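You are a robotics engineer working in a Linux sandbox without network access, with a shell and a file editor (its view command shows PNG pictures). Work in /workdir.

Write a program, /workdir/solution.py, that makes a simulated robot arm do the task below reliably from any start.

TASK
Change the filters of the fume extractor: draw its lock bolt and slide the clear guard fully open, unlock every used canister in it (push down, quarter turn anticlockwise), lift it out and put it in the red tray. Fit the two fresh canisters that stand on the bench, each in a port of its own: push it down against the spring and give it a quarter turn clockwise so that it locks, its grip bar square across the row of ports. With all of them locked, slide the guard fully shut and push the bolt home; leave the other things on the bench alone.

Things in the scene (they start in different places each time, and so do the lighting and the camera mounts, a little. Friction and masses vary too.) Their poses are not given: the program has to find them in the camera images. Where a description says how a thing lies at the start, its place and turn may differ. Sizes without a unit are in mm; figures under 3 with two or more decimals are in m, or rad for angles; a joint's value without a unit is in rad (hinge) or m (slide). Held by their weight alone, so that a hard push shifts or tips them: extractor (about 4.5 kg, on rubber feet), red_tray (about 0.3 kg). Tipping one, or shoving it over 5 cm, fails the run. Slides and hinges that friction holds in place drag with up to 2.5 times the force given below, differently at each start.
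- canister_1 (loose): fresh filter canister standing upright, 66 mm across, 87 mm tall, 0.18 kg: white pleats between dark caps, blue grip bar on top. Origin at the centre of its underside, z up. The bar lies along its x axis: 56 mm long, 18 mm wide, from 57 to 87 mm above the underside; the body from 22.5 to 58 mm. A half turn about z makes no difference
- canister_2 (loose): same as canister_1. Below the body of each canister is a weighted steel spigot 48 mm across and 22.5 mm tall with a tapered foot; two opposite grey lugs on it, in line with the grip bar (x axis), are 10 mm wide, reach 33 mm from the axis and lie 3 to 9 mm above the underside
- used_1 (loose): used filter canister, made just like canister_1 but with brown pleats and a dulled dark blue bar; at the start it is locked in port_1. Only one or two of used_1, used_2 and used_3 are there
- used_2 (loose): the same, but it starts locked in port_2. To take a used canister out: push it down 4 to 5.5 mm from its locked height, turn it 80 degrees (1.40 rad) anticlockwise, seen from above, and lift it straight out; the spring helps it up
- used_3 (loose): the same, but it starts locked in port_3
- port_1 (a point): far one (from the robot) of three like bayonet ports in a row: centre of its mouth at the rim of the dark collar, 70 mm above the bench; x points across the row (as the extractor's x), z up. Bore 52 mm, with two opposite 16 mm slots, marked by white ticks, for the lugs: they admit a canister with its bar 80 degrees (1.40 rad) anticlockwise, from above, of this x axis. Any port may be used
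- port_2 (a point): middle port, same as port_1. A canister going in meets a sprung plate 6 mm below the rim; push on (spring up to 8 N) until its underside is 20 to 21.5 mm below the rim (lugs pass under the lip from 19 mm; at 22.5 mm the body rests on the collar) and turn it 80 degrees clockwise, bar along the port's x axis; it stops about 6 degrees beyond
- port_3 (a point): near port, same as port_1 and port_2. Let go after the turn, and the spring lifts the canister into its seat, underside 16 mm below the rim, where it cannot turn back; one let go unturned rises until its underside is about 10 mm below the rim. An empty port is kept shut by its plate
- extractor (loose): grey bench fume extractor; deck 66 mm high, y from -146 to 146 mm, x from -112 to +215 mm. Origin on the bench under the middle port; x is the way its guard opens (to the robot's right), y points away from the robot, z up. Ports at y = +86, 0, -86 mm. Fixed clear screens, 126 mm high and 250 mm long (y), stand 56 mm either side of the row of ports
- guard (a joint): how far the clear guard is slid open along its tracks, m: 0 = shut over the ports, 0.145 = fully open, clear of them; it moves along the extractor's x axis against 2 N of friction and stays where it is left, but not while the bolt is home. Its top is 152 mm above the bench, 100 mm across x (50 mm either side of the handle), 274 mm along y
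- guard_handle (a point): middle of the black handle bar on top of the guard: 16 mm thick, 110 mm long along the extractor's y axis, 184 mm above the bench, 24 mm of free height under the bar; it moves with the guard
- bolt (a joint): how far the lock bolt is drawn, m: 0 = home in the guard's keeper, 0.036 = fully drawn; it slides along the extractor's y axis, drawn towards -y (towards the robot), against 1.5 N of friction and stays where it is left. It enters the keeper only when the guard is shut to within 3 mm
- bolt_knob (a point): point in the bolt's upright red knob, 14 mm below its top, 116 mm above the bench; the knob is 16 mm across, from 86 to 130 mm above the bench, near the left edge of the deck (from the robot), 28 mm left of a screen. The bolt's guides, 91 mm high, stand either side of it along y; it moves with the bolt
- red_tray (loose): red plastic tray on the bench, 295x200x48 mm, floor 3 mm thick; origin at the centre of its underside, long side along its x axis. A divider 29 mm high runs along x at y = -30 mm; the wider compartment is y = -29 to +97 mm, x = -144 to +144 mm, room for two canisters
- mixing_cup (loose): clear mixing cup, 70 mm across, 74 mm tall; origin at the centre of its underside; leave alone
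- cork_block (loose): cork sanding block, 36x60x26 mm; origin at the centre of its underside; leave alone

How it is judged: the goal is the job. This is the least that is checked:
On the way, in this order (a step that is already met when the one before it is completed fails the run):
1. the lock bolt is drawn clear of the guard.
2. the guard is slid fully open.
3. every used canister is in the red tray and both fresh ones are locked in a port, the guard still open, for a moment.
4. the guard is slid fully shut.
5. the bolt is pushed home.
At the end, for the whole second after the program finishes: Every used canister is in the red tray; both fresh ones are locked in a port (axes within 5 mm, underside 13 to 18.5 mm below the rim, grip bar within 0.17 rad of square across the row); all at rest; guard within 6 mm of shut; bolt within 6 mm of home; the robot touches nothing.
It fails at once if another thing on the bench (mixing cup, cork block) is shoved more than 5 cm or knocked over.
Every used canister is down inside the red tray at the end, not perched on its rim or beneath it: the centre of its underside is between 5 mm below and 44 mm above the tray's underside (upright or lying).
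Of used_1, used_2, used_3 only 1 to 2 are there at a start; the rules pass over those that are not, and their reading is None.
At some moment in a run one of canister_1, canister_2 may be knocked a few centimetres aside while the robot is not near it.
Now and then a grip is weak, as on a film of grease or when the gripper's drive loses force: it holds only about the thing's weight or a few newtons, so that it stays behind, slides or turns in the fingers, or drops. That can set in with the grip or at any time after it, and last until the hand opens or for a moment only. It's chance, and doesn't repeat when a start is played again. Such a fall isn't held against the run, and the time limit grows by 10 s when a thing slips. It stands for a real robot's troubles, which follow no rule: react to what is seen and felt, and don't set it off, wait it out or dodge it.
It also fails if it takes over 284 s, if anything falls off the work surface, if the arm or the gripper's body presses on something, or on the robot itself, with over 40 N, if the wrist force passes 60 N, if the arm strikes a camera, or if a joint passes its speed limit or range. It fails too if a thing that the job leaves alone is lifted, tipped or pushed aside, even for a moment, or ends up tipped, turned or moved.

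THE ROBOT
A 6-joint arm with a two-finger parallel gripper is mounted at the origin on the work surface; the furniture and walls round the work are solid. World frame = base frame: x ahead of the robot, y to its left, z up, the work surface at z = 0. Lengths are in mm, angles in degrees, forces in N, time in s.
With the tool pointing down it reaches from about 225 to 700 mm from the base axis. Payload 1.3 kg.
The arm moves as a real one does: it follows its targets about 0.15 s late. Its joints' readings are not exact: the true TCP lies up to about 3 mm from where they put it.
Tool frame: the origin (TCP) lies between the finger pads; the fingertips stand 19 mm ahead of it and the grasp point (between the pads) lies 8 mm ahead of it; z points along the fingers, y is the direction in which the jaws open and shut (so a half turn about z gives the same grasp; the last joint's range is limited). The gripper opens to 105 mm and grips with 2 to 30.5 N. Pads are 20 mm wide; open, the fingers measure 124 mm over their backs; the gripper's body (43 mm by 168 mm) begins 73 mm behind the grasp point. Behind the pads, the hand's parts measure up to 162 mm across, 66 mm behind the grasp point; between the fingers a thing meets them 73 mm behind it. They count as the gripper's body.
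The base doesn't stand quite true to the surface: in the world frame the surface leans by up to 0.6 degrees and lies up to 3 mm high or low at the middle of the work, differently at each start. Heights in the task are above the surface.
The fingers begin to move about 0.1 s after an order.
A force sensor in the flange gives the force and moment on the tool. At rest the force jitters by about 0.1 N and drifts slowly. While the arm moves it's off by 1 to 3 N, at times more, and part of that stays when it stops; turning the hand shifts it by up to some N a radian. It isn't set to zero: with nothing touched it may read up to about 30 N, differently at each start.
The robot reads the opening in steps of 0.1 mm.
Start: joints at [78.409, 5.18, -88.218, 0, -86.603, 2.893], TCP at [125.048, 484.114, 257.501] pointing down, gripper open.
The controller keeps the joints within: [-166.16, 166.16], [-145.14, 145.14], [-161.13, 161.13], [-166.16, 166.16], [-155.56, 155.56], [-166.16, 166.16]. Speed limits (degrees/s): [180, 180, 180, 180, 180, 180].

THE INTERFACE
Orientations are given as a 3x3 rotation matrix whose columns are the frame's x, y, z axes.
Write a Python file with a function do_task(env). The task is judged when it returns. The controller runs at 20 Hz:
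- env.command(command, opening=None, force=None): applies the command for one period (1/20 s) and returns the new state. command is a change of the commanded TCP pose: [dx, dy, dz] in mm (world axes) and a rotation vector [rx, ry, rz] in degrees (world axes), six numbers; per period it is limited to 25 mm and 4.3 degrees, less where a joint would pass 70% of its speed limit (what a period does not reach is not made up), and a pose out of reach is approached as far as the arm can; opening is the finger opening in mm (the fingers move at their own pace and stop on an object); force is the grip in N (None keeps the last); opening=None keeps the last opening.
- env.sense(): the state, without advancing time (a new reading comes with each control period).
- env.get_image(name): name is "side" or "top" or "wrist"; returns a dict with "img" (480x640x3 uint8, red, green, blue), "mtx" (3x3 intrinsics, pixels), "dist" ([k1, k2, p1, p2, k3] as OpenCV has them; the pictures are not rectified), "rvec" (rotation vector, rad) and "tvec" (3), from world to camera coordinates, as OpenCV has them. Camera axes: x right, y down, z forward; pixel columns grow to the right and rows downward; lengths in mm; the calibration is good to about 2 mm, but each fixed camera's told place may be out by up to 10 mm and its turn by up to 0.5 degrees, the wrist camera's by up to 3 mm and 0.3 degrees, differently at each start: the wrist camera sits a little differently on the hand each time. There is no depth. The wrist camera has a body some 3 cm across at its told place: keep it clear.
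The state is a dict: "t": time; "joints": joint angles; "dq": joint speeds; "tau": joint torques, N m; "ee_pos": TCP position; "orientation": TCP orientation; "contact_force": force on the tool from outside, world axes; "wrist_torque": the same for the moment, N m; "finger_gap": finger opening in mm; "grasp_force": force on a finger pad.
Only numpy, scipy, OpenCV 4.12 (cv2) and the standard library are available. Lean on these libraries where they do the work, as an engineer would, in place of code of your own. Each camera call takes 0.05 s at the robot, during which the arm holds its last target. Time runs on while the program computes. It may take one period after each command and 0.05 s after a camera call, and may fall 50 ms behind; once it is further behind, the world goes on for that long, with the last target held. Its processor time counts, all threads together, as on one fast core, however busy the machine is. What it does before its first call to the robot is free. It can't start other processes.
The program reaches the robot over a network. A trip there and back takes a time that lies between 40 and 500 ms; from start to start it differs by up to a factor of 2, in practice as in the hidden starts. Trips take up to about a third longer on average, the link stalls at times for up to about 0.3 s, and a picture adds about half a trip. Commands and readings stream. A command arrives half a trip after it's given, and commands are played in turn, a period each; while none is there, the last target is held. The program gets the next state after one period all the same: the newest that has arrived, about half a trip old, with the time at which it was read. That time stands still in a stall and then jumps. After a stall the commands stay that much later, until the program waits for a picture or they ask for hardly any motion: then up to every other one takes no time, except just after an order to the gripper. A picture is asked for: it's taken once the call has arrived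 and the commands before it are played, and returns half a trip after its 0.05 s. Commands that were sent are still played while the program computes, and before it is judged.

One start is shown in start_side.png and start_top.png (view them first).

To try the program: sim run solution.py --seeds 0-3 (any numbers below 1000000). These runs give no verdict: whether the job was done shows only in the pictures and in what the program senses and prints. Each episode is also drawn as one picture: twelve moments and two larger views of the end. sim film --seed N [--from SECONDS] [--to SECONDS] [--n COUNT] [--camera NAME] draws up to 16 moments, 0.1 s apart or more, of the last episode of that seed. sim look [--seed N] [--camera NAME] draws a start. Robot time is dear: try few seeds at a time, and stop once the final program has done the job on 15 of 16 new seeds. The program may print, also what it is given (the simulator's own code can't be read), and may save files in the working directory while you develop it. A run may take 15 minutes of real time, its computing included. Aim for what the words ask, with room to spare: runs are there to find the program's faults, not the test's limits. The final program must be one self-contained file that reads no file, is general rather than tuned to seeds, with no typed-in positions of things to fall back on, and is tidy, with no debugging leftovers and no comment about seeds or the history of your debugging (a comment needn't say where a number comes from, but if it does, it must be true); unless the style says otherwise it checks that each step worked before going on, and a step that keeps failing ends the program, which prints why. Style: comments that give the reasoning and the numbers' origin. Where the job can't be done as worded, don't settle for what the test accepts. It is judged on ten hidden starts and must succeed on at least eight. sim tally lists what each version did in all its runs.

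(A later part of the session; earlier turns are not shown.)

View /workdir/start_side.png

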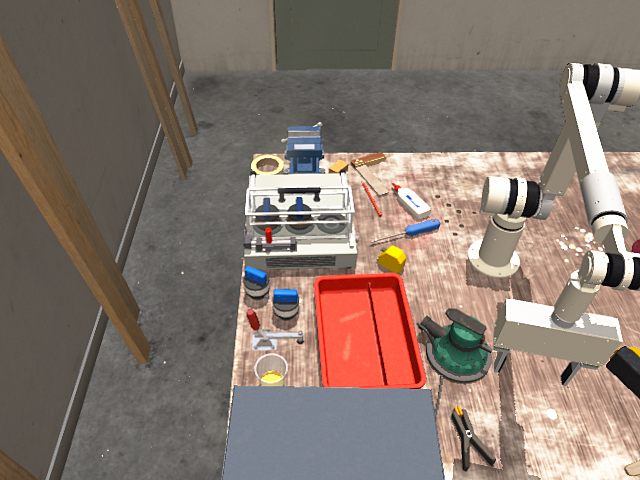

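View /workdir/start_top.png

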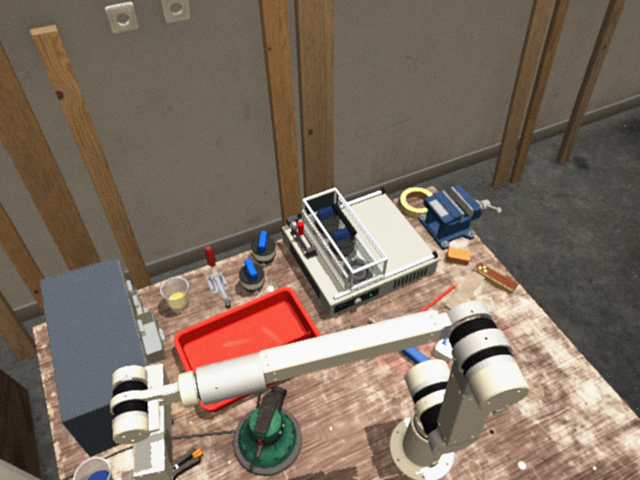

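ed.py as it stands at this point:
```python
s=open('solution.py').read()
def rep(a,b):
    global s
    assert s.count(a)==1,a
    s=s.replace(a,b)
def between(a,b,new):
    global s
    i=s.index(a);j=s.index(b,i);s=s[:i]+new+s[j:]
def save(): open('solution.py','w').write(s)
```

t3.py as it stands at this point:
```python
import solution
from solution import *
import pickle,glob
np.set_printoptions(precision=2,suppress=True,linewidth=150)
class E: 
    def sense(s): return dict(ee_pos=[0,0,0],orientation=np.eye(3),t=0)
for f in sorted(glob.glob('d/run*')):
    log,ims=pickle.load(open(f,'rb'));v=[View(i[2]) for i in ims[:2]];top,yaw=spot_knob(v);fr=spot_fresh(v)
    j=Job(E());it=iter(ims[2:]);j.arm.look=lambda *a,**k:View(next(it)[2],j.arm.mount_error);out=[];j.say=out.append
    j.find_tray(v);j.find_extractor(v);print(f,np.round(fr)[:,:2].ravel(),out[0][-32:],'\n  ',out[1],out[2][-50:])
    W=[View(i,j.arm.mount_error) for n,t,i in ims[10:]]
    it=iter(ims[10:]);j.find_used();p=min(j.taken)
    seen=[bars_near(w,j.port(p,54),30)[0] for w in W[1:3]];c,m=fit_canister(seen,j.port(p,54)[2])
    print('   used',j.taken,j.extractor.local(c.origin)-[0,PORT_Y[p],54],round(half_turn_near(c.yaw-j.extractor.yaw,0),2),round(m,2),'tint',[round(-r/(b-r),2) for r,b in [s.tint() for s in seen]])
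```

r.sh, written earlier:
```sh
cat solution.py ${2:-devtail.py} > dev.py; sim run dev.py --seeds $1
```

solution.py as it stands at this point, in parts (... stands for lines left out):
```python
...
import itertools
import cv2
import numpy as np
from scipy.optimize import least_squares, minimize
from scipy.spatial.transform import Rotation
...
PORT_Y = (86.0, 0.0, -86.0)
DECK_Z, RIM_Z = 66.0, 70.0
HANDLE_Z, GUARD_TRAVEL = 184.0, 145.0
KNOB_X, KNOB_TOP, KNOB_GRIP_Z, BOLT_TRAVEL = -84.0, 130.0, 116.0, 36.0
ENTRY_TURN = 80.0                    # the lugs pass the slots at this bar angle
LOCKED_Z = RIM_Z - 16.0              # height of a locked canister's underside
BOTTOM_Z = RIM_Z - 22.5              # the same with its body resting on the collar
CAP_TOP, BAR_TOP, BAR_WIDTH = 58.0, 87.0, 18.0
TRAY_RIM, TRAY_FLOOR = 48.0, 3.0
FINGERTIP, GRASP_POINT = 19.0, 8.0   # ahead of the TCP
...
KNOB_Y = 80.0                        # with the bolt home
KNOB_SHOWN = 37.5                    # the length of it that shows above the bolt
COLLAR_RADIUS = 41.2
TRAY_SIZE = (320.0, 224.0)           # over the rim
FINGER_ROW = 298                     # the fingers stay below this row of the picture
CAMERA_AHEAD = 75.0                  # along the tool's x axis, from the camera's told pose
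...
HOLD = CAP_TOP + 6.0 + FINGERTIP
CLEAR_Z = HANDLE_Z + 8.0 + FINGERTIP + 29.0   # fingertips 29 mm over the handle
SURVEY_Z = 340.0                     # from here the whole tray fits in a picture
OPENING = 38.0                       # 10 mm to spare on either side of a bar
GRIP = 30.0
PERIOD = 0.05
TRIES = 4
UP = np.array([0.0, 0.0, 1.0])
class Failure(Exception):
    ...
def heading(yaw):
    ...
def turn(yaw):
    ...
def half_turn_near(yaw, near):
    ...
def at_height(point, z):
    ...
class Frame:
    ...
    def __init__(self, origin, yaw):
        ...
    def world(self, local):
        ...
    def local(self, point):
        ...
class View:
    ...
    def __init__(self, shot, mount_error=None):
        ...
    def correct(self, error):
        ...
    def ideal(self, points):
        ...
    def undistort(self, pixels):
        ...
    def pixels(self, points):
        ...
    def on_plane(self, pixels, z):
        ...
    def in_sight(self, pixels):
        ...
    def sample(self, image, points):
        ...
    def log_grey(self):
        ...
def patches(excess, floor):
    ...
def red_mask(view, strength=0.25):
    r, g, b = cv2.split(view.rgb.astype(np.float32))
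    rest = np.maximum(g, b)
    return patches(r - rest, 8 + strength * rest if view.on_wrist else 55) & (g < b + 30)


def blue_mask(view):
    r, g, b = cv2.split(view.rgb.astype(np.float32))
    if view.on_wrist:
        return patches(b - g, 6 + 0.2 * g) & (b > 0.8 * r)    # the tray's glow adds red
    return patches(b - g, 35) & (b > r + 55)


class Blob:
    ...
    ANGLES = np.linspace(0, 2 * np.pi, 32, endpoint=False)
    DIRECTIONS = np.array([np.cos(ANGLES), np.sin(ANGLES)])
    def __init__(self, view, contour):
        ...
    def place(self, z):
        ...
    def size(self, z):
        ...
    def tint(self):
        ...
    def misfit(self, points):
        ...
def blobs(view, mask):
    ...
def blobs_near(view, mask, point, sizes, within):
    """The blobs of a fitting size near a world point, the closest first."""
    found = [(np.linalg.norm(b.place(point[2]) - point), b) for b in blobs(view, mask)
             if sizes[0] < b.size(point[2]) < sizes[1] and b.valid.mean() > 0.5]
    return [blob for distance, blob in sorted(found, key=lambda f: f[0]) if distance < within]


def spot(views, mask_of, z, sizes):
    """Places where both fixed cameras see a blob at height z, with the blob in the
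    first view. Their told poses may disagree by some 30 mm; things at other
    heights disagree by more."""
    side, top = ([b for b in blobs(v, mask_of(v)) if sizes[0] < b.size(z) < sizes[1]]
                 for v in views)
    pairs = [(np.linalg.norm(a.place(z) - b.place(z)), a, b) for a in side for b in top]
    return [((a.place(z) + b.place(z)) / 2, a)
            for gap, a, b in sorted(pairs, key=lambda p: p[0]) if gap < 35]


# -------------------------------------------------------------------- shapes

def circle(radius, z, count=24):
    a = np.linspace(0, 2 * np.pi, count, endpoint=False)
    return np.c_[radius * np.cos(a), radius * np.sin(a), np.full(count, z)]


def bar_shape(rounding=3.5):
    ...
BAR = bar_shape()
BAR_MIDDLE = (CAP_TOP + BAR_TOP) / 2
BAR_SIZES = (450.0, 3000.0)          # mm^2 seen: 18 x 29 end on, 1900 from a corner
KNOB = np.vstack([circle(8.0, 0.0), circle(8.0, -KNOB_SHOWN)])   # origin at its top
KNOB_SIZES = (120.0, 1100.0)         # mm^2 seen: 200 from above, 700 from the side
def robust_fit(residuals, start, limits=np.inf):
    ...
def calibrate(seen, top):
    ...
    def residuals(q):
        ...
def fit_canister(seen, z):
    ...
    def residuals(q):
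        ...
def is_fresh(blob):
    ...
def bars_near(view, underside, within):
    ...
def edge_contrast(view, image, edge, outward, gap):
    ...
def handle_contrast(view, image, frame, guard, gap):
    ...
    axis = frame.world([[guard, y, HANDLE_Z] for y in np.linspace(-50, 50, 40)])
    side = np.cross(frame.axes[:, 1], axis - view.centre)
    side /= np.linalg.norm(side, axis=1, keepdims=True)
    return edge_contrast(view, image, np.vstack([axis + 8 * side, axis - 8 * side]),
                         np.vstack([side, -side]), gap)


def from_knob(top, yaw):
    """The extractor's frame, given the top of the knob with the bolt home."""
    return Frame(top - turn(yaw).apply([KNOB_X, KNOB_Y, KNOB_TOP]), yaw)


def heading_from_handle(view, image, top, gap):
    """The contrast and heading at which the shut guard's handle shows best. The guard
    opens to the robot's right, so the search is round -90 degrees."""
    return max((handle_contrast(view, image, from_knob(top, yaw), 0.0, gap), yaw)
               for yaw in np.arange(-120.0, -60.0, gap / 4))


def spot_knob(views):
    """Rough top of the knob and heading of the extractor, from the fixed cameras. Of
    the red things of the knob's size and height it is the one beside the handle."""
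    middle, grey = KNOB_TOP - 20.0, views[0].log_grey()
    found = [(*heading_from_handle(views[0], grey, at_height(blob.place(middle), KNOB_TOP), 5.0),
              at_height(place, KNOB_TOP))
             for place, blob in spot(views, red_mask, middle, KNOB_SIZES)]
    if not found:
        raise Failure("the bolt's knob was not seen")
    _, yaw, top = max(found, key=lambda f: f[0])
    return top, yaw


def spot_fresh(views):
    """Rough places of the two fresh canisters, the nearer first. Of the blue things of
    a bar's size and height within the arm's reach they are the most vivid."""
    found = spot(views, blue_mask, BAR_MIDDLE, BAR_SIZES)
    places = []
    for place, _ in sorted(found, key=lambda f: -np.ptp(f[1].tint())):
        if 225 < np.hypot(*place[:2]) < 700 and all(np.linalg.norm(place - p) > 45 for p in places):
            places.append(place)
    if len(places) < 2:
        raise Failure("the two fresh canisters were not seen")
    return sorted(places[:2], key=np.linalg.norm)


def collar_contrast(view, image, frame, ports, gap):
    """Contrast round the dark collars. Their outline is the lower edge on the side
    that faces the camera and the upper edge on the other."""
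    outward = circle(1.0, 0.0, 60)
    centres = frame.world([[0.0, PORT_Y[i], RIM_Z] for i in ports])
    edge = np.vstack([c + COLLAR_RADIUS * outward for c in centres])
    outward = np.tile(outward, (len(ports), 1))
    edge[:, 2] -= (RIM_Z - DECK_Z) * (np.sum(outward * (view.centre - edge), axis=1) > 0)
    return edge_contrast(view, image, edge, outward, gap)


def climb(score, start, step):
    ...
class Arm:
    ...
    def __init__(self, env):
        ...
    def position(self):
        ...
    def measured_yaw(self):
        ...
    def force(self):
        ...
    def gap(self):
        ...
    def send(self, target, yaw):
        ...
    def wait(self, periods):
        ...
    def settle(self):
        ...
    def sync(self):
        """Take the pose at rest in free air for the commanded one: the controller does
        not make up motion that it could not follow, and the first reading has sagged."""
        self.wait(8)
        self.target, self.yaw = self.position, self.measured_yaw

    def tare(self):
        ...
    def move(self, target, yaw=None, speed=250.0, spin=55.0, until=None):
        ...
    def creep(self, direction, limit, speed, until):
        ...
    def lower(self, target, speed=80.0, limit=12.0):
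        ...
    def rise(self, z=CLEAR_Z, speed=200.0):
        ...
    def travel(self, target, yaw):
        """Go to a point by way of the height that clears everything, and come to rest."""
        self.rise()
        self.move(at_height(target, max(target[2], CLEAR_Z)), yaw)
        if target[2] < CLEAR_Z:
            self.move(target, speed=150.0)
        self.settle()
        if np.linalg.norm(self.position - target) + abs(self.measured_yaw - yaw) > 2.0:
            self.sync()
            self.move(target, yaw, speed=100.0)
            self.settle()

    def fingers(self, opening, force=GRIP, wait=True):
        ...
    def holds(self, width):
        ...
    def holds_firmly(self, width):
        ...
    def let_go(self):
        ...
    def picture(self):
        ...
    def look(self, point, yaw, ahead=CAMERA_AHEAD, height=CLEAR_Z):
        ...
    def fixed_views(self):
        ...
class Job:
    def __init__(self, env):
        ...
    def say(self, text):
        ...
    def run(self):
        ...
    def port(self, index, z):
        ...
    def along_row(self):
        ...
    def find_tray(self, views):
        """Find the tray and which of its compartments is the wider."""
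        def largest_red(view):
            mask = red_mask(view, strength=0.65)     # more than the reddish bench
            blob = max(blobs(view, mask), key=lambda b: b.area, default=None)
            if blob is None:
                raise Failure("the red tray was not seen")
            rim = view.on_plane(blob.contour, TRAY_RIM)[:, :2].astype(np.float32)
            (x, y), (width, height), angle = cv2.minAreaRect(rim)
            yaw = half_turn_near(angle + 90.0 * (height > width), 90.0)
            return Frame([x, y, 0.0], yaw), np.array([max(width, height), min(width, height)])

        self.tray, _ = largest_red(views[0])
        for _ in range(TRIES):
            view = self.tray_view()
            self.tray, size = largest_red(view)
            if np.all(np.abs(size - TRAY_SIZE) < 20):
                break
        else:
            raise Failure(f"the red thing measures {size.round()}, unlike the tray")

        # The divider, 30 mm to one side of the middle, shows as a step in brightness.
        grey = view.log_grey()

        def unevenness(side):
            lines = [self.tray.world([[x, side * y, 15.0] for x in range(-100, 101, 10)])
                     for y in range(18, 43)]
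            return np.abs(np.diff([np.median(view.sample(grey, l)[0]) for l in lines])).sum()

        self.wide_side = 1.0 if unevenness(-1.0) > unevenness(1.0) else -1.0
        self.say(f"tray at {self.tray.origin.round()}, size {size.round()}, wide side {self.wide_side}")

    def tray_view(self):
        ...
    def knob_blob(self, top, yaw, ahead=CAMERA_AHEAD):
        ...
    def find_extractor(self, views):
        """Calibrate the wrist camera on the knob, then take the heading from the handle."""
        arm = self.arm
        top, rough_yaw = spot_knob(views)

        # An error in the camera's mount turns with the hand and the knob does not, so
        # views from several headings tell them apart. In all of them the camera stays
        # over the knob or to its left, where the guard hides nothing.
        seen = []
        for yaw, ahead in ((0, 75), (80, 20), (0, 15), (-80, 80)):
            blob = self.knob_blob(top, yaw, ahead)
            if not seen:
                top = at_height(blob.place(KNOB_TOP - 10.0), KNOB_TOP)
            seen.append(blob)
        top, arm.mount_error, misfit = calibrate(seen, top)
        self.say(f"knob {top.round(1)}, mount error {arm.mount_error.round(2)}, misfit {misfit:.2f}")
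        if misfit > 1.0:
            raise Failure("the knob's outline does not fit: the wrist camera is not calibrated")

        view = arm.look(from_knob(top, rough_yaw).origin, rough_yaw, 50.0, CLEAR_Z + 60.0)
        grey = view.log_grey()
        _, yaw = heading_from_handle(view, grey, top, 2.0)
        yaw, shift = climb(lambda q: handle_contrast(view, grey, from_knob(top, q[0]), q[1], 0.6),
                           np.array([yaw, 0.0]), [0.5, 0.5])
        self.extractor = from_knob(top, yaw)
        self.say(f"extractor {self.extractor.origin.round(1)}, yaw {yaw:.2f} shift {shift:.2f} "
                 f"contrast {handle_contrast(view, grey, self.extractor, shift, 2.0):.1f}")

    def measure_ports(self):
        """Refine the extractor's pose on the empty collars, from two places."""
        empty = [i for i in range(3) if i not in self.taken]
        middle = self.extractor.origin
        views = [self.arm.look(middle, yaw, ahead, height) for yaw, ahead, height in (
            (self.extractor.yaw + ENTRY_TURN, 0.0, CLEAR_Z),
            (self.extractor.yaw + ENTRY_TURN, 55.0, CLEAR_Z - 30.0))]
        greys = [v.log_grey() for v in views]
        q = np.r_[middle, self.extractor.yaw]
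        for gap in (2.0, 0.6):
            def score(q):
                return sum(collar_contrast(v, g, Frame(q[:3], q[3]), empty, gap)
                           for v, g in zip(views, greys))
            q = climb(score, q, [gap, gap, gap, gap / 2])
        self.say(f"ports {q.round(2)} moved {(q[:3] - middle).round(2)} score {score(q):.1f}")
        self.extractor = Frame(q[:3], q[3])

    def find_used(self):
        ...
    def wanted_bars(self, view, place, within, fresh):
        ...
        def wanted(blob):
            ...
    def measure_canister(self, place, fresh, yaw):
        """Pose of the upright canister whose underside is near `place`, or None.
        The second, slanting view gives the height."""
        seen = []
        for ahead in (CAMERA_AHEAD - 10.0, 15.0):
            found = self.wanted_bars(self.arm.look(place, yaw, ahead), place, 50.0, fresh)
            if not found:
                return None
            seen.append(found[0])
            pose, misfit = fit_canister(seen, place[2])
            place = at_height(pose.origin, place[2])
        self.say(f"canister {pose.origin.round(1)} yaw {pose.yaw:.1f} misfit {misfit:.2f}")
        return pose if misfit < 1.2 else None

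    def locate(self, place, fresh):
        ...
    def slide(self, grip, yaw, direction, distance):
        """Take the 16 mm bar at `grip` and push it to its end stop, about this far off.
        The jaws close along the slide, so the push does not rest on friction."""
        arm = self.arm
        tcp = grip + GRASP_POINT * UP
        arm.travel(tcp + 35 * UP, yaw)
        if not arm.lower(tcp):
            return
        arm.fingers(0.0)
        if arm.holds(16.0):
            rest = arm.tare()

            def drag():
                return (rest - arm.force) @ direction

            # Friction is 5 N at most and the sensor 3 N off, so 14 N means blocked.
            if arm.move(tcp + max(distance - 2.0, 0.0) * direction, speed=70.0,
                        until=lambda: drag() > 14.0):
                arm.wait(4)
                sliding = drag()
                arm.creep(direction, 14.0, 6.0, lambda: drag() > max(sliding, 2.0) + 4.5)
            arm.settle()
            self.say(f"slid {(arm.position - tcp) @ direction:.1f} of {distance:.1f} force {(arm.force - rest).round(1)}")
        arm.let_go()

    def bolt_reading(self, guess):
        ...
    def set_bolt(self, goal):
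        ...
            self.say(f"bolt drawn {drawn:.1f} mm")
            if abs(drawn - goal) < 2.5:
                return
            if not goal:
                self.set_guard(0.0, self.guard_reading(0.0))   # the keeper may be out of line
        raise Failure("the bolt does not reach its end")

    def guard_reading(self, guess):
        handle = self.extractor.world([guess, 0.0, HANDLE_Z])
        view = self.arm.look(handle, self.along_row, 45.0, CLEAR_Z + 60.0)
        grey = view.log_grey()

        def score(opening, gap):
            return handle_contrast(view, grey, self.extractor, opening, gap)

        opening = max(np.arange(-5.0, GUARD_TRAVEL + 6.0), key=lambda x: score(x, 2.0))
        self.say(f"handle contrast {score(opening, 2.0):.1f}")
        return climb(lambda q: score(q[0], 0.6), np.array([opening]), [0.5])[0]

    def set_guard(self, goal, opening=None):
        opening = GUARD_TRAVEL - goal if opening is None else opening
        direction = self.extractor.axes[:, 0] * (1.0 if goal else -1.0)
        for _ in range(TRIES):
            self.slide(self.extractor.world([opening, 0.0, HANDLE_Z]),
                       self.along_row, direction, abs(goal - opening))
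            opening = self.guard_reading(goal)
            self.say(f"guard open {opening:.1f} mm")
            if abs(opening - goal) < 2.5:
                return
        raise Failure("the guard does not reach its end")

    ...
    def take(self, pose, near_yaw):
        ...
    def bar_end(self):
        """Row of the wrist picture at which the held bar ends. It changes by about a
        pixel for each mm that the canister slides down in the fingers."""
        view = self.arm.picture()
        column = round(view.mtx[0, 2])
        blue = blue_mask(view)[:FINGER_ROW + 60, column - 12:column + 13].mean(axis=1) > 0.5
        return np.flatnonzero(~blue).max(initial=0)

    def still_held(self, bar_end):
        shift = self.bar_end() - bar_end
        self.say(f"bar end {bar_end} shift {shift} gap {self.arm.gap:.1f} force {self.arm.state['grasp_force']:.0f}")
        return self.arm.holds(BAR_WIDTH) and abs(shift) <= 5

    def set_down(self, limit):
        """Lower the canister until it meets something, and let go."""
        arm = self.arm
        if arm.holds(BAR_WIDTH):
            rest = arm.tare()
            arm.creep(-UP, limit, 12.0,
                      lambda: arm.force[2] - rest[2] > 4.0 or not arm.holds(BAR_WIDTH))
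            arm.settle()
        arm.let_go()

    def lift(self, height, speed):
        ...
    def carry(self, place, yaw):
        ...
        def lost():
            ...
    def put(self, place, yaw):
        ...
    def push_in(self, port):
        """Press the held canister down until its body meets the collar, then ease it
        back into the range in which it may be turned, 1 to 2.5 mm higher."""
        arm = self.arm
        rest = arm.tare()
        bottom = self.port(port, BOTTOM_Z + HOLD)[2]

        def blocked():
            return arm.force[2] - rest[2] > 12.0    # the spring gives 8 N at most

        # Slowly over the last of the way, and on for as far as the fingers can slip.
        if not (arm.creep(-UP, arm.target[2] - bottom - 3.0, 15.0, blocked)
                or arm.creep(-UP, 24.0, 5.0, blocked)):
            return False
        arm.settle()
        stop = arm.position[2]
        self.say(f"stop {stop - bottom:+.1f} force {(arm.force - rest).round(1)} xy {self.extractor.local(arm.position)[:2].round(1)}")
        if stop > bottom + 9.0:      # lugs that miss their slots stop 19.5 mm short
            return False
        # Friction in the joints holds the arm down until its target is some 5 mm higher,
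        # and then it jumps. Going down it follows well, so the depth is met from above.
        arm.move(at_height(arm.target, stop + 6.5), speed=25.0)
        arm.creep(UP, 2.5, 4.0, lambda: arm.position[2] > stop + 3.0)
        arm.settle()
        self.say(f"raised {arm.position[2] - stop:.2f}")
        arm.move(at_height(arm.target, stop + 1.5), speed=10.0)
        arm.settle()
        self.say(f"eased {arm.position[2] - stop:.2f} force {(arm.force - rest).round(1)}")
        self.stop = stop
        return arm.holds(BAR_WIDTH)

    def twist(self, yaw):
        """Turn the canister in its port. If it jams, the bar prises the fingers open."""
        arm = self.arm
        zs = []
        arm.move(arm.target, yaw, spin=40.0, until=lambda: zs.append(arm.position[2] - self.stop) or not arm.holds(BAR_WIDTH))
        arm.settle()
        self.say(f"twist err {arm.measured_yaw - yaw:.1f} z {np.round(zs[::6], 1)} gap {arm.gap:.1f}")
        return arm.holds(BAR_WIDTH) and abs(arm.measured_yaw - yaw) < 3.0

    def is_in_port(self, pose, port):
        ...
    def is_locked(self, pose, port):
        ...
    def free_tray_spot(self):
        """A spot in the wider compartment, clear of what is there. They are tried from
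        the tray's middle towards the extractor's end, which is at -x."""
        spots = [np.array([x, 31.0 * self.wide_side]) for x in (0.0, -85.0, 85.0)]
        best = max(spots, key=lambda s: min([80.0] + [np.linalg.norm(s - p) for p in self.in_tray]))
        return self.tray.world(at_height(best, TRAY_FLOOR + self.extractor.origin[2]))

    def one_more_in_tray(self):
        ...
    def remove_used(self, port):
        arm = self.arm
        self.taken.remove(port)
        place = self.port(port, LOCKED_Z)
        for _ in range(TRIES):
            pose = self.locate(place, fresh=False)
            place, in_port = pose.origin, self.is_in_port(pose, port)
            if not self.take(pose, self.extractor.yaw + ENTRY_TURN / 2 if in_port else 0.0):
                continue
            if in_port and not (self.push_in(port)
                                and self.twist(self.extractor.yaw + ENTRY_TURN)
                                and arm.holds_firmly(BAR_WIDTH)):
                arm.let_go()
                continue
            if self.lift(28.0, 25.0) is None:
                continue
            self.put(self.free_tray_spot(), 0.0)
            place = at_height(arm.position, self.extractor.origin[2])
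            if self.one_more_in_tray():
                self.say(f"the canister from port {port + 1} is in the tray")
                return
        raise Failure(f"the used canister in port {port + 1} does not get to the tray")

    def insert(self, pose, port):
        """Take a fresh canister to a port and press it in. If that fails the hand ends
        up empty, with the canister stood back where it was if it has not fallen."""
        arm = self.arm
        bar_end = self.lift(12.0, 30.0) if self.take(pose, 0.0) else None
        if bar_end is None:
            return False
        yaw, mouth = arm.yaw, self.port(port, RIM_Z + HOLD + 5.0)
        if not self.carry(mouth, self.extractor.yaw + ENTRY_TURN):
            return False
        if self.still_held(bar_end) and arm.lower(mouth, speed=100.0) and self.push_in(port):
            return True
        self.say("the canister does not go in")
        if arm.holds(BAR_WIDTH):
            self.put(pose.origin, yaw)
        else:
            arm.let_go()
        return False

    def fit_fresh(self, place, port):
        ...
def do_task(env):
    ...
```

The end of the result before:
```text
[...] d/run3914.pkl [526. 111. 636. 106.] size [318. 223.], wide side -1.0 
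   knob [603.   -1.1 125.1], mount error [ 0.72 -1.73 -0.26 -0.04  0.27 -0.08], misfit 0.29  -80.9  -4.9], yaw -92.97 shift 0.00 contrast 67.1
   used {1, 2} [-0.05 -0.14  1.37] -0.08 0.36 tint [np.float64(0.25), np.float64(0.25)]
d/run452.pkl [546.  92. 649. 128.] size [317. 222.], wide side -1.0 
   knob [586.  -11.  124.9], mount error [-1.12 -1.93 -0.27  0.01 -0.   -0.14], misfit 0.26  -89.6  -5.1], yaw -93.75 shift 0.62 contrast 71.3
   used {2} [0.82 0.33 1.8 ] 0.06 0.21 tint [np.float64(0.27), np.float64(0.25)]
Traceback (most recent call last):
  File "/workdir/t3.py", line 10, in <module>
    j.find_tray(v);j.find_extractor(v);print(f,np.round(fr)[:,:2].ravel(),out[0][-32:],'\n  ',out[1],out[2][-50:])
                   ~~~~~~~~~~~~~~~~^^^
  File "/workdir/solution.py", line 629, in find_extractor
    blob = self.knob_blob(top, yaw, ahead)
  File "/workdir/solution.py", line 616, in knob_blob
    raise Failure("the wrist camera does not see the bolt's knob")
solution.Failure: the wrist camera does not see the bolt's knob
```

```bash
cd /workdir; wc -l solution.py; grep -c "def find_extractor" solution.py; python3 - <<'E'
from solution import *
import pickle
log,ims=pickle.load(open('d/run4820.pkl','rb'))
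T=[]
for n,t,im in ims[3:7]:
    w=View(im,np.zeros(6));a=w.rgb[...,::-1].copy();a[red_mask(w)]=(0,255,0);T.append(a)
cv2.imwrite('d/v.png',np.vstack([np.hstack(T[:2]),np.hstack(T[2:])]))
E
```

View /workdir/d/v.png

```text
1012 solution.py
1
```

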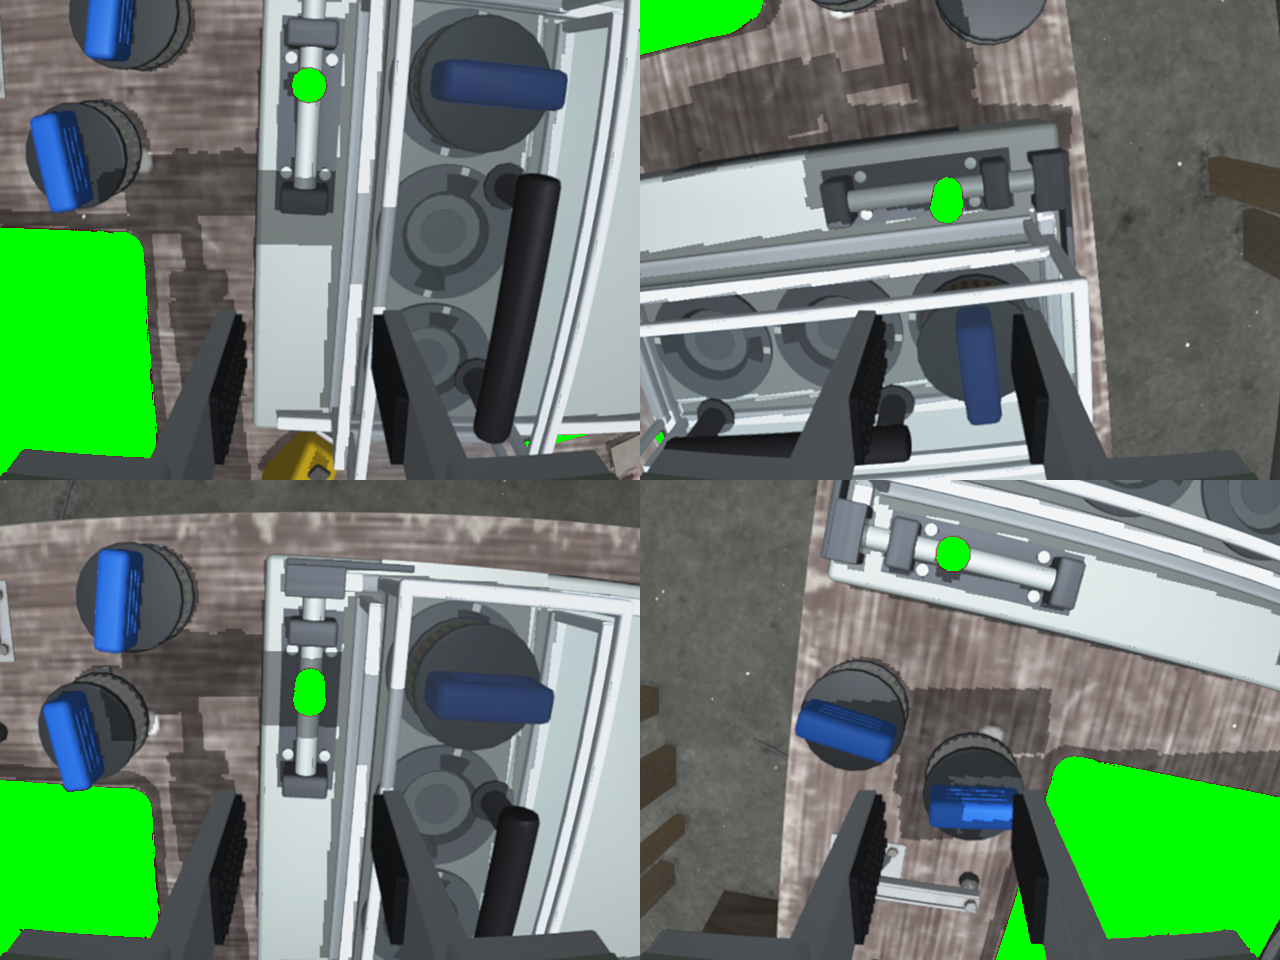

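```bash
cd /workdir; python3 - <<'E'
from solution import *
import pickle
log,ims=pickle.load(open('d/run4820.pkl','rb'))
v=[View(i[2]) for i in ims[:2]];print(spot_knob(v))
for w in v: print([(b.place(110).round(),round(b.size(110))) for b in blobs(w,red_mask(w))])
T=[]
for w in v:
    a=w.rgb[...,::-1].copy();b=a.copy();b[red_mask(w)]=(0,255,0);T.append(np.hstack([a[150:330,200:380],b[150:330,200:380]]))
cv2.imwrite('d/v.png',cv2.resize(np.hstack(T),None,fx=2.5,fy=2.5,interpolation=0))
E
grep "def \|^class " solution.py | sort | uniq -d
```

View /workdir/d/v.png

```text
(array([623.70647846, 263.61471156, 130.        ]), np.float64(-80.0))
[(array([629., 269., 110.]), 676), (array([394., 320., 110.]), 45028), (array([586.,  14., 110.]), 322), (array([ 256., -178.,  110.]), 123), (array([ 329., -123.,  110.]), 546)]
[(array([251., 426., 110.]), 125), (array([383., 291., 110.]), 35064), (array([ 254., -190.,  110.]), 617), (array([ 228., -372.,  110.]), 408), (array([618., 259., 110.]), 707), (array([571.,  20., 110.]), 113)]
    def __init__(self, env):
    def residuals(q):
```

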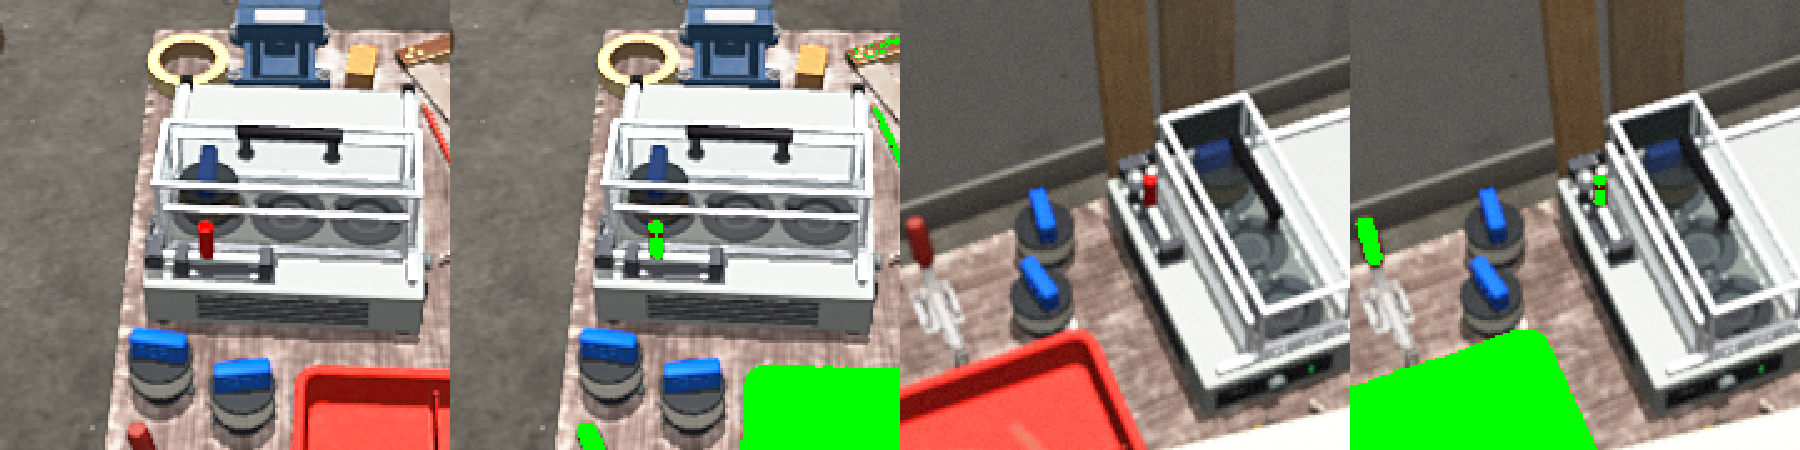

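```bash
cd /workdir; python3 - <<'E'
from ed import *
rep("    return patches(r - rest, 8 + strength * rest if view.on_wrist else 55) & (g < b + 30)",
"    red = patches(r - rest, 8 + strength * rest) if view.on_wrist else r > rest + 55\n    return red & (g < b + 30)")
rep("    return patches(b - g, 35) & (b > r + 55)","    return (b > g + 35) & (b > r + 55)")
between("def spot(","# -------------------------------------------------------------------- shapes",'''def spot(views, mask_of, z, sizes):
    """The side camera's blobs that could be a thing of this size at height z, within the
    arm's reach, each with whether the top camera sees one there too. The two may
    disagree by some 30 mm; about things at other heights they disagree by more."""
    side, top = ([b for b in blobs(v, mask_of(v)) if sizes[0] < b.size(z) < sizes[1]]
                 for v in views)
    return [(a, any(np.linalg.norm(a.place(z) - b.place(z)) < 35 for b in top))
            for a in side if 225 < np.hypot(*a.place(z)[:2]) < 720]


''')
between("def spot_knob(","def collar_contrast(",'''def spot_knob(views):
    """Rough top of the knob and heading of the extractor, from the fixed cameras. Of
    the red things of the knob's size it is the one beside the handle."""
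    middle, grey = KNOB_TOP - KNOB_SHOWN / 2, views[0].log_grey()
    found = []
    for blob, confirmed in spot(views, red_mask, middle, KNOB_SIZES):
        top = at_height(blob.place(middle), KNOB_TOP)
        contrast, yaw = heading_from_handle(views[0], grey, top, 5.0)   # 80 at best
        found.append((contrast + 10.0 * confirmed, top, yaw))
    if not found:
        raise Failure("the bolt's knob was not seen")
    print(sorted(round(f[0]) for f in found))
    return max(found, key=lambda f: f[0])[1:]


def spot_fresh(views):
    """Rough places of the two fresh canisters, the nearer first. Of the blue things of
    a bar's size they are the most vivid. If they merge into one blob, the search for
    both starts from there."""
    found = [(np.ptp(blob.tint()) + 50.0 * confirmed, blob.place(BAR_MIDDLE))
             for blob, confirmed in spot(views, blue_mask, BAR_MIDDLE, BAR_SIZES)]
    print(sorted(round(f[0]) for f in found))
    places = [place for score, place in sorted(found, key=lambda f: -f[0]) if score > 140]
    if not places:
        raise Failure("no fresh canister was seen")
    return sorted((2 * places)[:2], key=np.linalg.norm)


''')
save()
E
python3 t3.py | sed 's/np.float64//g'; python3 - <<'E'
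from solution import *
import pickle,glob
for f in sorted(glob.glob('d/st*')):
    o=pickle.load(open(f,'rb'))[1]; v=[View(o[n]) for n in ('side','top')]
    spot_knob(v);spot_fresh(v)
E
```

```text
[0, 3, 16, 40, 43, 84]
[196, 198]
[0, 3, 16, 40, 43, 84]
d/run13639.pkl [534. 134. 620. 126.] size [317. 222.], wide side -1.0 
   knob [598.8  -2.5 127.6], mount error [-0.32 -0.76 -0.18 -0.33  0.02 -0.02], misfit 0.19 -81.3  -2.4], yaw -93.61 shift -0.16 contrast 69.3
   used {0} [-0.04 -0.19  0.44] -0.05 0.21 tint [(0.24), (0.17)]
[21, 23, 37, 41, 89]
[54, 202, 206]
[21, 23, 37, 41, 89]
d/run1688.pkl [549. 174. 623.  97.] size [317. 223.], wide side -1.0 
   knob [582.8   6.6 126.5], mount error [ 1.39 -1.29 -0.24 -0.06  0.1  -0.07], misfit 0.25 -83.1  -3.5], yaw -85.74 shift -0.05 contrast 62.9
   used {0, 2} [-0.   -0.03  1.04] 0.09 0.28 tint [(0.23), (0.23)]
[2, 11, 18, 19, 38, 41, 81]
[76, 232, 241]
[2, 11, 18, 19, 38, 41, 81]
d/run259.pkl [509. 115. 630. 123.] size [317. 222.], wide side -1.0 
   knob [578.5  23.2 126.7], mount error [-0.29 -0.98 -0.21 -0.1   0.12 -0.06], misfit 0.31  -64.3  -3.3], yaw -87.43 shift 0.30 contrast 73.8
   used {2} [0.84 0.38 1.35] 0.08 0.21 tint [(0.27), (0.25)]
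[3, 11, 20, 21, 44, 63, 88]
[40, 62, 133, 134, 242, 274]
[3, 11, 20, 21, 44, 63, 88]
d/run2595.pkl [523. 187. 616. 154.] size [317. 222.], wide side -1.0 
   knob [605.5  28.2 124.3], mount error [-1.36  0.9   0.21 -0.33  0.06 -0.33], misfit 0.27  -53.3  -5.7], yaw -91.76 shift 0.54 contrast 73.1
   used {1} [ 0.16 -0.08  1.77] 0.09 0.25 tint [(0.25), (0.26)]
[3, 17, 40, 42, 88]
[22, 60, 85, 209, 227]
[3, 17, 40, 42, 88]
d/run2980.pkl [541. 170. 615. 104.] size [318. 223.], wide side -1.0 
   knob [595.1  11.3 126.3], mount error [-2.26 -0.08 -0.02 -0.12  0.03 -0.15], misfit 0.22  -69.7  -3.7], yaw -92.12 shift 0.15 contrast 57.2
   used {1} [0.22 0.15 2.67] 0.11 0.25 tint [(0.22), (0.22)]
[1, 3, 9, 38, 47, 84]
[44, 79, 207, 219]
[1, 3, 9, 38, 47, 84]
d/run3232.pkl [553. 109. 621. 173.] size [319. 223.], wide side -1.0 
   knob [590.2  11.7 128.3], mount error [ 0.34 -0.67 -0.17 -0.1   0.02 -0.01], misfit 0.25  -69.1  -1.7], yaw -92.30 shift 0.50 contrast 61.9
   used {1, 2} [ 0.18 -0.17  1.28] 0.11 0.25 tint [(0.23), (0.26)]
[18, 24, 31, 81]
[197, 214]
[18, 24, 31, 81]
d/run3914.pkl [529. 114. 638. 112.] size [318. 223.], wide side -1.0 
   knob [603.   -1.1 125.1], mount error [ 0.72 -1.73 -0.26 -0.04  0.27 -0.08], misfit 0.29  -80.9  -4.9], yaw -92.97 shift 0.00 contrast 67.1
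   used {1, 2} [-0.05 -0.14  1.37] -0.08 0.36 tint [(0.25), (0.25)]
[0, 4, 28, 30, 31, 88]
[1, 88, 245, 270]
[0, 4, 28, 30, 31, 88]
d/run452.pkl [546. 100. 648. 136.] size [317. 222.], wide side -1.0 
   knob [586.  -11.  124.9], mount error [-1.12 -1.93 -0.27  0.01 -0.   -0.14], misfit 0.26  -89.6  -5.1], yaw -93.75 shift 0.62 contrast 71.3
   used {2} [0.82 0.33 1.8 ] 0.06 0.21 tint [(0.27), (0.25)]
[8, 42, 43, 88]
[32, 66, 137, 197, 214]
[8, 42, 43, 88]
d/run4820.pkl [546. 158. 629. 122.] size [317. 222.], wide side -1.0 
   knob [584.2  14.4 129.7], mount error [ 0.05  0.39  0.12 -0.16  0.01 -0.18], misfit 0.24 -65.7  -0.3], yaw -92.74 shift -0.30 contrast 76.2
   used {0} [-0.02 -0.27  1.66] -0.09 0.21 tint [(0.24), (0.25)]
[0, 4, 16, 29, 42, 87]
[193, 204]
[0, 4, 16, 29, 42, 87]
d/run5455.pkl [548. 163. 634. 100.] size [316. 220.], wide side -1.0 
   knob [588.2  -2.3 125.3], mount error [-0.31 -0.51 -0.13 -0.16  0.02 -0.15], misfit 0.36  -87.7  -4.7], yaw -89.03 shift 0.22 contrast 64.9
   used {0} [ 0.05 -0.29  1.73] 0.09 0.25 tint [(0.24), (0.22)]
[0, 2, 18, 42, 45, 88]
[15, 16, 69, 194, 213]
[0, 2, 18, 42, 45, 88]
d/run5971.pkl [534. 113. 624. 180.] size [321. 225.], wide side -1.0 
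   knob [591.3   2.4 130.3], mount error [-1.32 -0.12 -0.03 -0.02  0.06 -0.06], misfit 0.24  -80.2   0.3], yaw -91.03 shift 0.14 contrast 75.6
   used {2} [ 0.46 -0.09  2.51] 0.04 0.26 tint [(0.25), (0.24)]
[4, 16, 19, 30, 42, 83]
[39, 129, 130, 245, 246]
[4, 16, 19, 30, 42, 83]
d/run5984.pkl [537. 120. 632. 171.] size [316. 222.], wide side -1.0 
   knob [588.5  15.3 126. ], mount error [-1.32  0.09  0.04 -0.1  -0.07 -0.19], misfit 0.32 -72.4  -4. ], yaw -87.25 shift -0.24 contrast 60.2
   used {0, 1} [-0.01 -0.14  2.29] 0.06 0.51 tint [(0.24), (0.19)]
[0, 20, 36, 39, 88]
[44, 55, 216, 254]
[0, 20, 36, 39, 88]
d/run6039.pkl [537. 141. 633. 118.] size [320. 225.], wide side -1.0 
   knob [593.7 -12.8 129.2], mount error [-1.32 -1.54 -0.26 -0.01  0.11 -0.09], misfit 0.26  -90.8  -0.8], yaw -94.18 shift 0.23 contrast 71.5
   used {0, 1} [ 0.01 -0.26  0.67] 0.01 0.29 tint [(0.24), (0.25)]
[0, 27, 27, 28, 83]
[225, 233]
[0, 27, 27, 28, 83]
d/run9015.pkl [548. 163. 646. 120.] size [312. 219.], wide side -1.0 
   knob [603.5  21.9 122.1], mount error [-1.22 -2.28 -0.28  0.01 -0.12 -0.09], misfit 0.25 -56.   -7.9], yaw -94.22 shift -0.06 contrast 73.9
   used {0} [ 0.07 -0.04  1.36] -0.04 0.23 tint [(0.26), (0.25)]
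[0, 20, 35, 38, 88]
[43, 55, 216, 254]
[18, 24, 31, 81]
[196, 214]
[0, 27, 27, 28, 83]
[226, 234]
[0, 4, 29, 30, 31, 87]
[2, 88, 246, 270]
[0, 4, 16, 29, 42, 87]
[192, 207]
[21, 22, 37, 41, 89]
[52, 200, 206]
[0, 4, 16, 41, 43, 84]
[197, 198]
[3, 12, 21, 21, 44, 63, 88]
[39, 62, 133, 136, 240, 274]
[0, 2, 17, 42, 45, 88]
[14, 16, 69, 195, 211]
[3, 7, 39, 47, 84]
[44, 80, 208, 218]
[2, 11, 18, 19, 37, 41, 81]
[74, 234, 241]
[4, 16, 19, 30, 42, 83]
[40, 78, 130, 245, 247]
```

```bash
cd /workdir; python3 - <<'E'
import ed
from ed import *
import re
ed.s=re.sub(r'    print\(sorted\(round.*\n','',ed.s)
rep('''        self.wait(8)
        self.target, self.yaw''','''        self.wait(4)
        self.settle()
        self.target, self.yaw''')
rep('''            self.move(target, speed=150.0)
        self.settle()
''','''            self.move(target, speed=150.0)
        self.arrive(target, yaw)

    def arrive(self, target, yaw):
        """Come to rest in free air, and make up any motion that was lost on the way."""
        self.settle()
''')
rep('''self.say(f"tray at {self.tray.origin.round()}, size {size.round()}, wide side {self.wide_side}")''','''self.say(f"tray at {self.tray.origin[:2].round()}")''')
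rep('''        self.say(f"knob {top.round(1)}, mount error {arm.mount_error.round(2)}, misfit {misfit:.2f}")\n''','')
between('''        yaw, shift = climb(''','''    def measure_ports''','''        yaw, shift = climb(lambda q: handle_contrast(view, grey, from_knob(top, q[0]), q[1], 0.6),
                           np.array([yaw, 0.0]), [0.5, 0.5])
        self.extractor = from_knob(top, yaw)
        if handle_contrast(view, grey, self.extractor, shift, 2.0) < HANDLE_SEEN:
            raise Failure("the guard's handle is not beside the knob")
        self.say(f"extractor at {self.extractor.origin.round(1)}, heading {yaw:.1f}")

''')
rep('''        self.say(f"ports {q.round(2)} moved {(q[:3] - middle).round(2)} score {score(q):.1f}")
''','''        # The knob placed it to within a few mm; a larger change is a false fit.
        if np.linalg.norm(q[:3] - middle) > 8.0:
            raise Failure("the ports are not where the extractor was")
''')
rep('''        self.say(f"canister {pose.origin.round(1)} yaw {pose.yaw:.1f} misfit {misfit:.2f}")\n''','')
rep('''            self.say(f"slid {(arm.position - tcp) @ direction:.1f} of {distance:.1f} force {(arm.force - rest).round(1)}")\n''','')
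between("    def guard_reading(","    def set_guard(",'''    def guard_reading(self, guess):
        """How far the guard is open. From halfway the camera sees its whole travel."""
        for above in (guess, GUARD_TRAVEL / 2):
            handle = self.extractor.world([above, 0.0, HANDLE_Z])
            view = self.arm.look(handle, self.along_row, 45.0, CLEAR_Z + 60.0)
            grey = view.log_grey()

            def score(opening, gap):
                return handle_contrast(view, grey, self.extractor, opening, gap)

            opening = max(np.arange(-5.0, GUARD_TRAVEL + 6.0), key=lambda x: score(x, 2.0))
            if score(opening, 2.0) > HANDLE_SEEN:
                return climb(lambda q: score(q[0], 0.6), np.array([opening]), [0.5])[0]
        raise Failure("the wrist camera does not see the guard's handle")

''')
rep('''def from_knob(''','''HANDLE_SEEN = 40.0                   # half the contrast of the handle's 80 edge points


def from_knob(''')
between("    def still_held(","    def set_down(",'''    def still_held(self, bar_end):
        return self.arm.holds(BAR_WIDTH) and abs(self.bar_end() - bar_end) <= 5

''')
between("    def lift(","    def put(",'''    def lift(self, height):
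        """Lift the canister clear of everything. The first `height` mm, out of its port
        or off the bench, go slowly and are checked. Returns bar_end() if it came along;
        otherwise leaves it where it was and returns None."""
        arm = self.arm
        start, bar_end, rest = arm.target, self.bar_end(), arm.force[2]

        def trouble():
            # Its weight, the spring and rubbing in the bore come to some 12 N.
            return not arm.holds_firmly(BAR_WIDTH) or rest - arm.force[2] > 20.0

        if arm.move(start + height * UP, speed=25.0, until=trouble):
            arm.settle()
            if (self.still_held(bar_end)
                    and arm.move(at_height(start, CLEAR_Z), speed=150.0, until=trouble)):
                return bar_end
        self.say("the canister slips or sticks: putting it back")
        if arm.holds(BAR_WIDTH) and arm.target[2] > start[2] + height:
            arm.lower(start + height * UP)
        self.set_down(arm.target[2] - start[2])
        return None

    def carry(self, place, yaw):
        """Bring the canister above a place; False, having stopped, if it falls."""
        arm, above = self.arm, at_height(place, CLEAR_Z)
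        arm.rise(speed=100.0)
        if arm.move(above, yaw, speed=200.0, until=lambda: not arm.holds(BAR_WIDTH)):
            arm.arrive(above, yaw)
        if arm.holds(BAR_WIDTH):
            return True
        self.say("the canister fell")
        arm.fingers(OPENING)
        return False

''')
rep("self.lift(28.0, 25.0)","self.lift(28.0)");rep("self.lift(12.0, 30.0)","self.lift(12.0)")
ed.s=re.sub(r' +self.say\(f"(stop \{|raised|eased|twist err|pose \{|in tray \{).*\n','',ed.s)
rep("        self.stop = stop\n","")
rep('''        zs = []
        arm.move(arm.target, yaw, spin=40.0, until=lambda: zs.append(arm.position[2] - self.stop) or not arm.holds(BAR_WIDTH))''','''        arm.move(arm.target, yaw, spin=40.0, until=lambda: not arm.holds(BAR_WIDTH))''')
rep("stop + 1.5), speed=10.0)","stop + 1.75), speed=10.0)")
rep("(0.0, -85.0, 85.0)","(0.0, -85.0, 55.0)")
save()
E
cat > injtail.py <<'E'

_real = do_task
def do_task(env):
    key=int(abs(env.sense()['contact_force'][0])*1000); rng=np.random.default_rng(key)
    plan={'used':rng.uniform(.1,.9),'fresh':rng.uniform(.0,1.)}; print('plan',plan)
    class W:
        n=0;k=0;at=None
        def sense(s): return env.sense()
        def get_image(s,n): return env.get_image(n)
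        def command(s,c,o=None,f=None):
            s.n+=1
            if s.at and s.n==s.at: print('INJECT',env.sense()['t'],env.sense()['ee_pos'].round()); o,f=22.,2.
            if s.at and s.n==s.at+8: o,f=0.,30.
            elif s.at and s.n>s.at and o: s.at=None
            return env.command(c,o,f)
    w=W(); carry=Job.carry
    def c2(self,place,yaw):
        kind='used' if place[2]<40 and place[0]<480 and place[1]>150 else 'fresh'
        if kind in plan: w.at=w.n+1+int(plan.pop(kind)*np.linalg.norm((place-self.arm.target)[:2])/200*20)
        return carry(self,place,yaw)
    Job.carry=c2
    _real(w)
E
time sh r.sh 9,14,15,16 injtail.py
```

```text
seed 9: ran (84.79 s)
  peaks (forces smoothed over 0.04 s; joint_speed as a share of its limit): {'wrist_N': 18.48, 'joint_speed': 0.57}
  printed:
    plan {'used': 0.8421982122840354, 'fresh': 0.13221209629281216}
       2.3 s  tray at [394. 233.]
      12.9 s  extractor at [512.3 -72.1  -3.1], heading -87.4
      21.2 s  bolt drawn 35.9 mm
      31.2 s  guard open 145.8 mm
      33.8 s  used canisters in ports [1, 2]
    INJECT 50.4667 [463. 169. 241.]
      50.7 s  the canister fell
      52.5 s  the canister from port 1 is in the tray
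    INJECT 69.1833 [514. -72. 236.]
      69.4 s  the canister fell
      73.6 s  the canister is not where it was: searching
      83.3 s  stopped: a used canister was not found standing
seed 14: ran (121.42 s)
  peaks (forces smoothed over 0.04 s; joint_speed as a share of its limit): {'wrist_N': 18.54, 'joint_speed': 0.58}
  printed:
    plan {'used': 0.6719778936123753, 'fresh': 0.6815354617693842}
       2.3 s  tray at [385. 268.]
      12.8 s  extractor at [510.4 -86.4  -3.9], heading -86.5
      20.8 s  bolt drawn 36.0 mm
      30.4 s  guard open 145.5 mm
      32.9 s  used canisters in ports [3]
    INJECT 48.6833 [419. 106. 242.]
      48.9 s  the canister fell
      50.5 s  the canister from port 3 is in the tray
    INJECT 65.1333 [510.  27. 242.]
      65.3 s  the canister fell
      68.2 s  the canister is not where it was: searching
     109.9 s  a fresh canister is locked in port 3
     112.1 s  the canister is not where it was: searching
     120.0 s  stopped: a fresh canister was not found standing
seed 15: ran (65.25 s)
  peaks (forces smoothed over 0.04 s; joint_speed as a share of its limit): {'wrist_N': 18.87, 'joint_speed': 0.57}
  printed:
    plan {'used': 0.15786259416610654, 'fresh': 0.9502668486360546}
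       2.3 s  tray at [375. 231.]
      13.1 s  extractor at [515.6 -82.3  -3.5], heading -94.0
      21.0 s  bolt drawn 36.0 mm
      30.9 s  guard open 146.2 mm
      33.5 s  used canisters in ports [2]
    INJECT 48.3833 [515. -82. 240.]
      48.6 s  the canister fell
      52.9 s  the canister is not where it was: searching
      63.8 s  stopped: a used canister was not found standing
seed 16: ran (65.48 s)
  peaks (forces smoothed over 0.04 s; joint_speed as a share of its limit): {'wrist_N': 19.63, 'joint_speed': 0.57}
  printed:
    plan {'used': 0.3346230606535998, 'fresh': 0.5799181238473802}
       2.4 s  tray at [371. 236.]
      13.3 s  extractor at [ 5.07e+02 -6.12e+01 -1.00e-01], heading -91.4
      21.4 s  bolt drawn 36.0 mm
      31.3 s  guard open 145.9 mm
      33.9 s  used canisters in ports [1, 3]
    INJECT 50.275 [577. -38. 241.]
      50.5 s  the canister fell
      55.7 s  the canister is not where it was: searching
      64.0 s  stopped: a used canister was not found standing
seed 9 drawn, picture: /workdir/pics/film_43_9.png
seed 14 drawn, picture: /workdir/pics/film_43_14.png
seed 15 drawn, picture: /workdir/pics/film_43_15.png
seed 16 drawn, picture: /workdir/pics/film_43_16.png
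4 run

real	2m21.998s
user	0m0.040s
sys	0m0.010s
```

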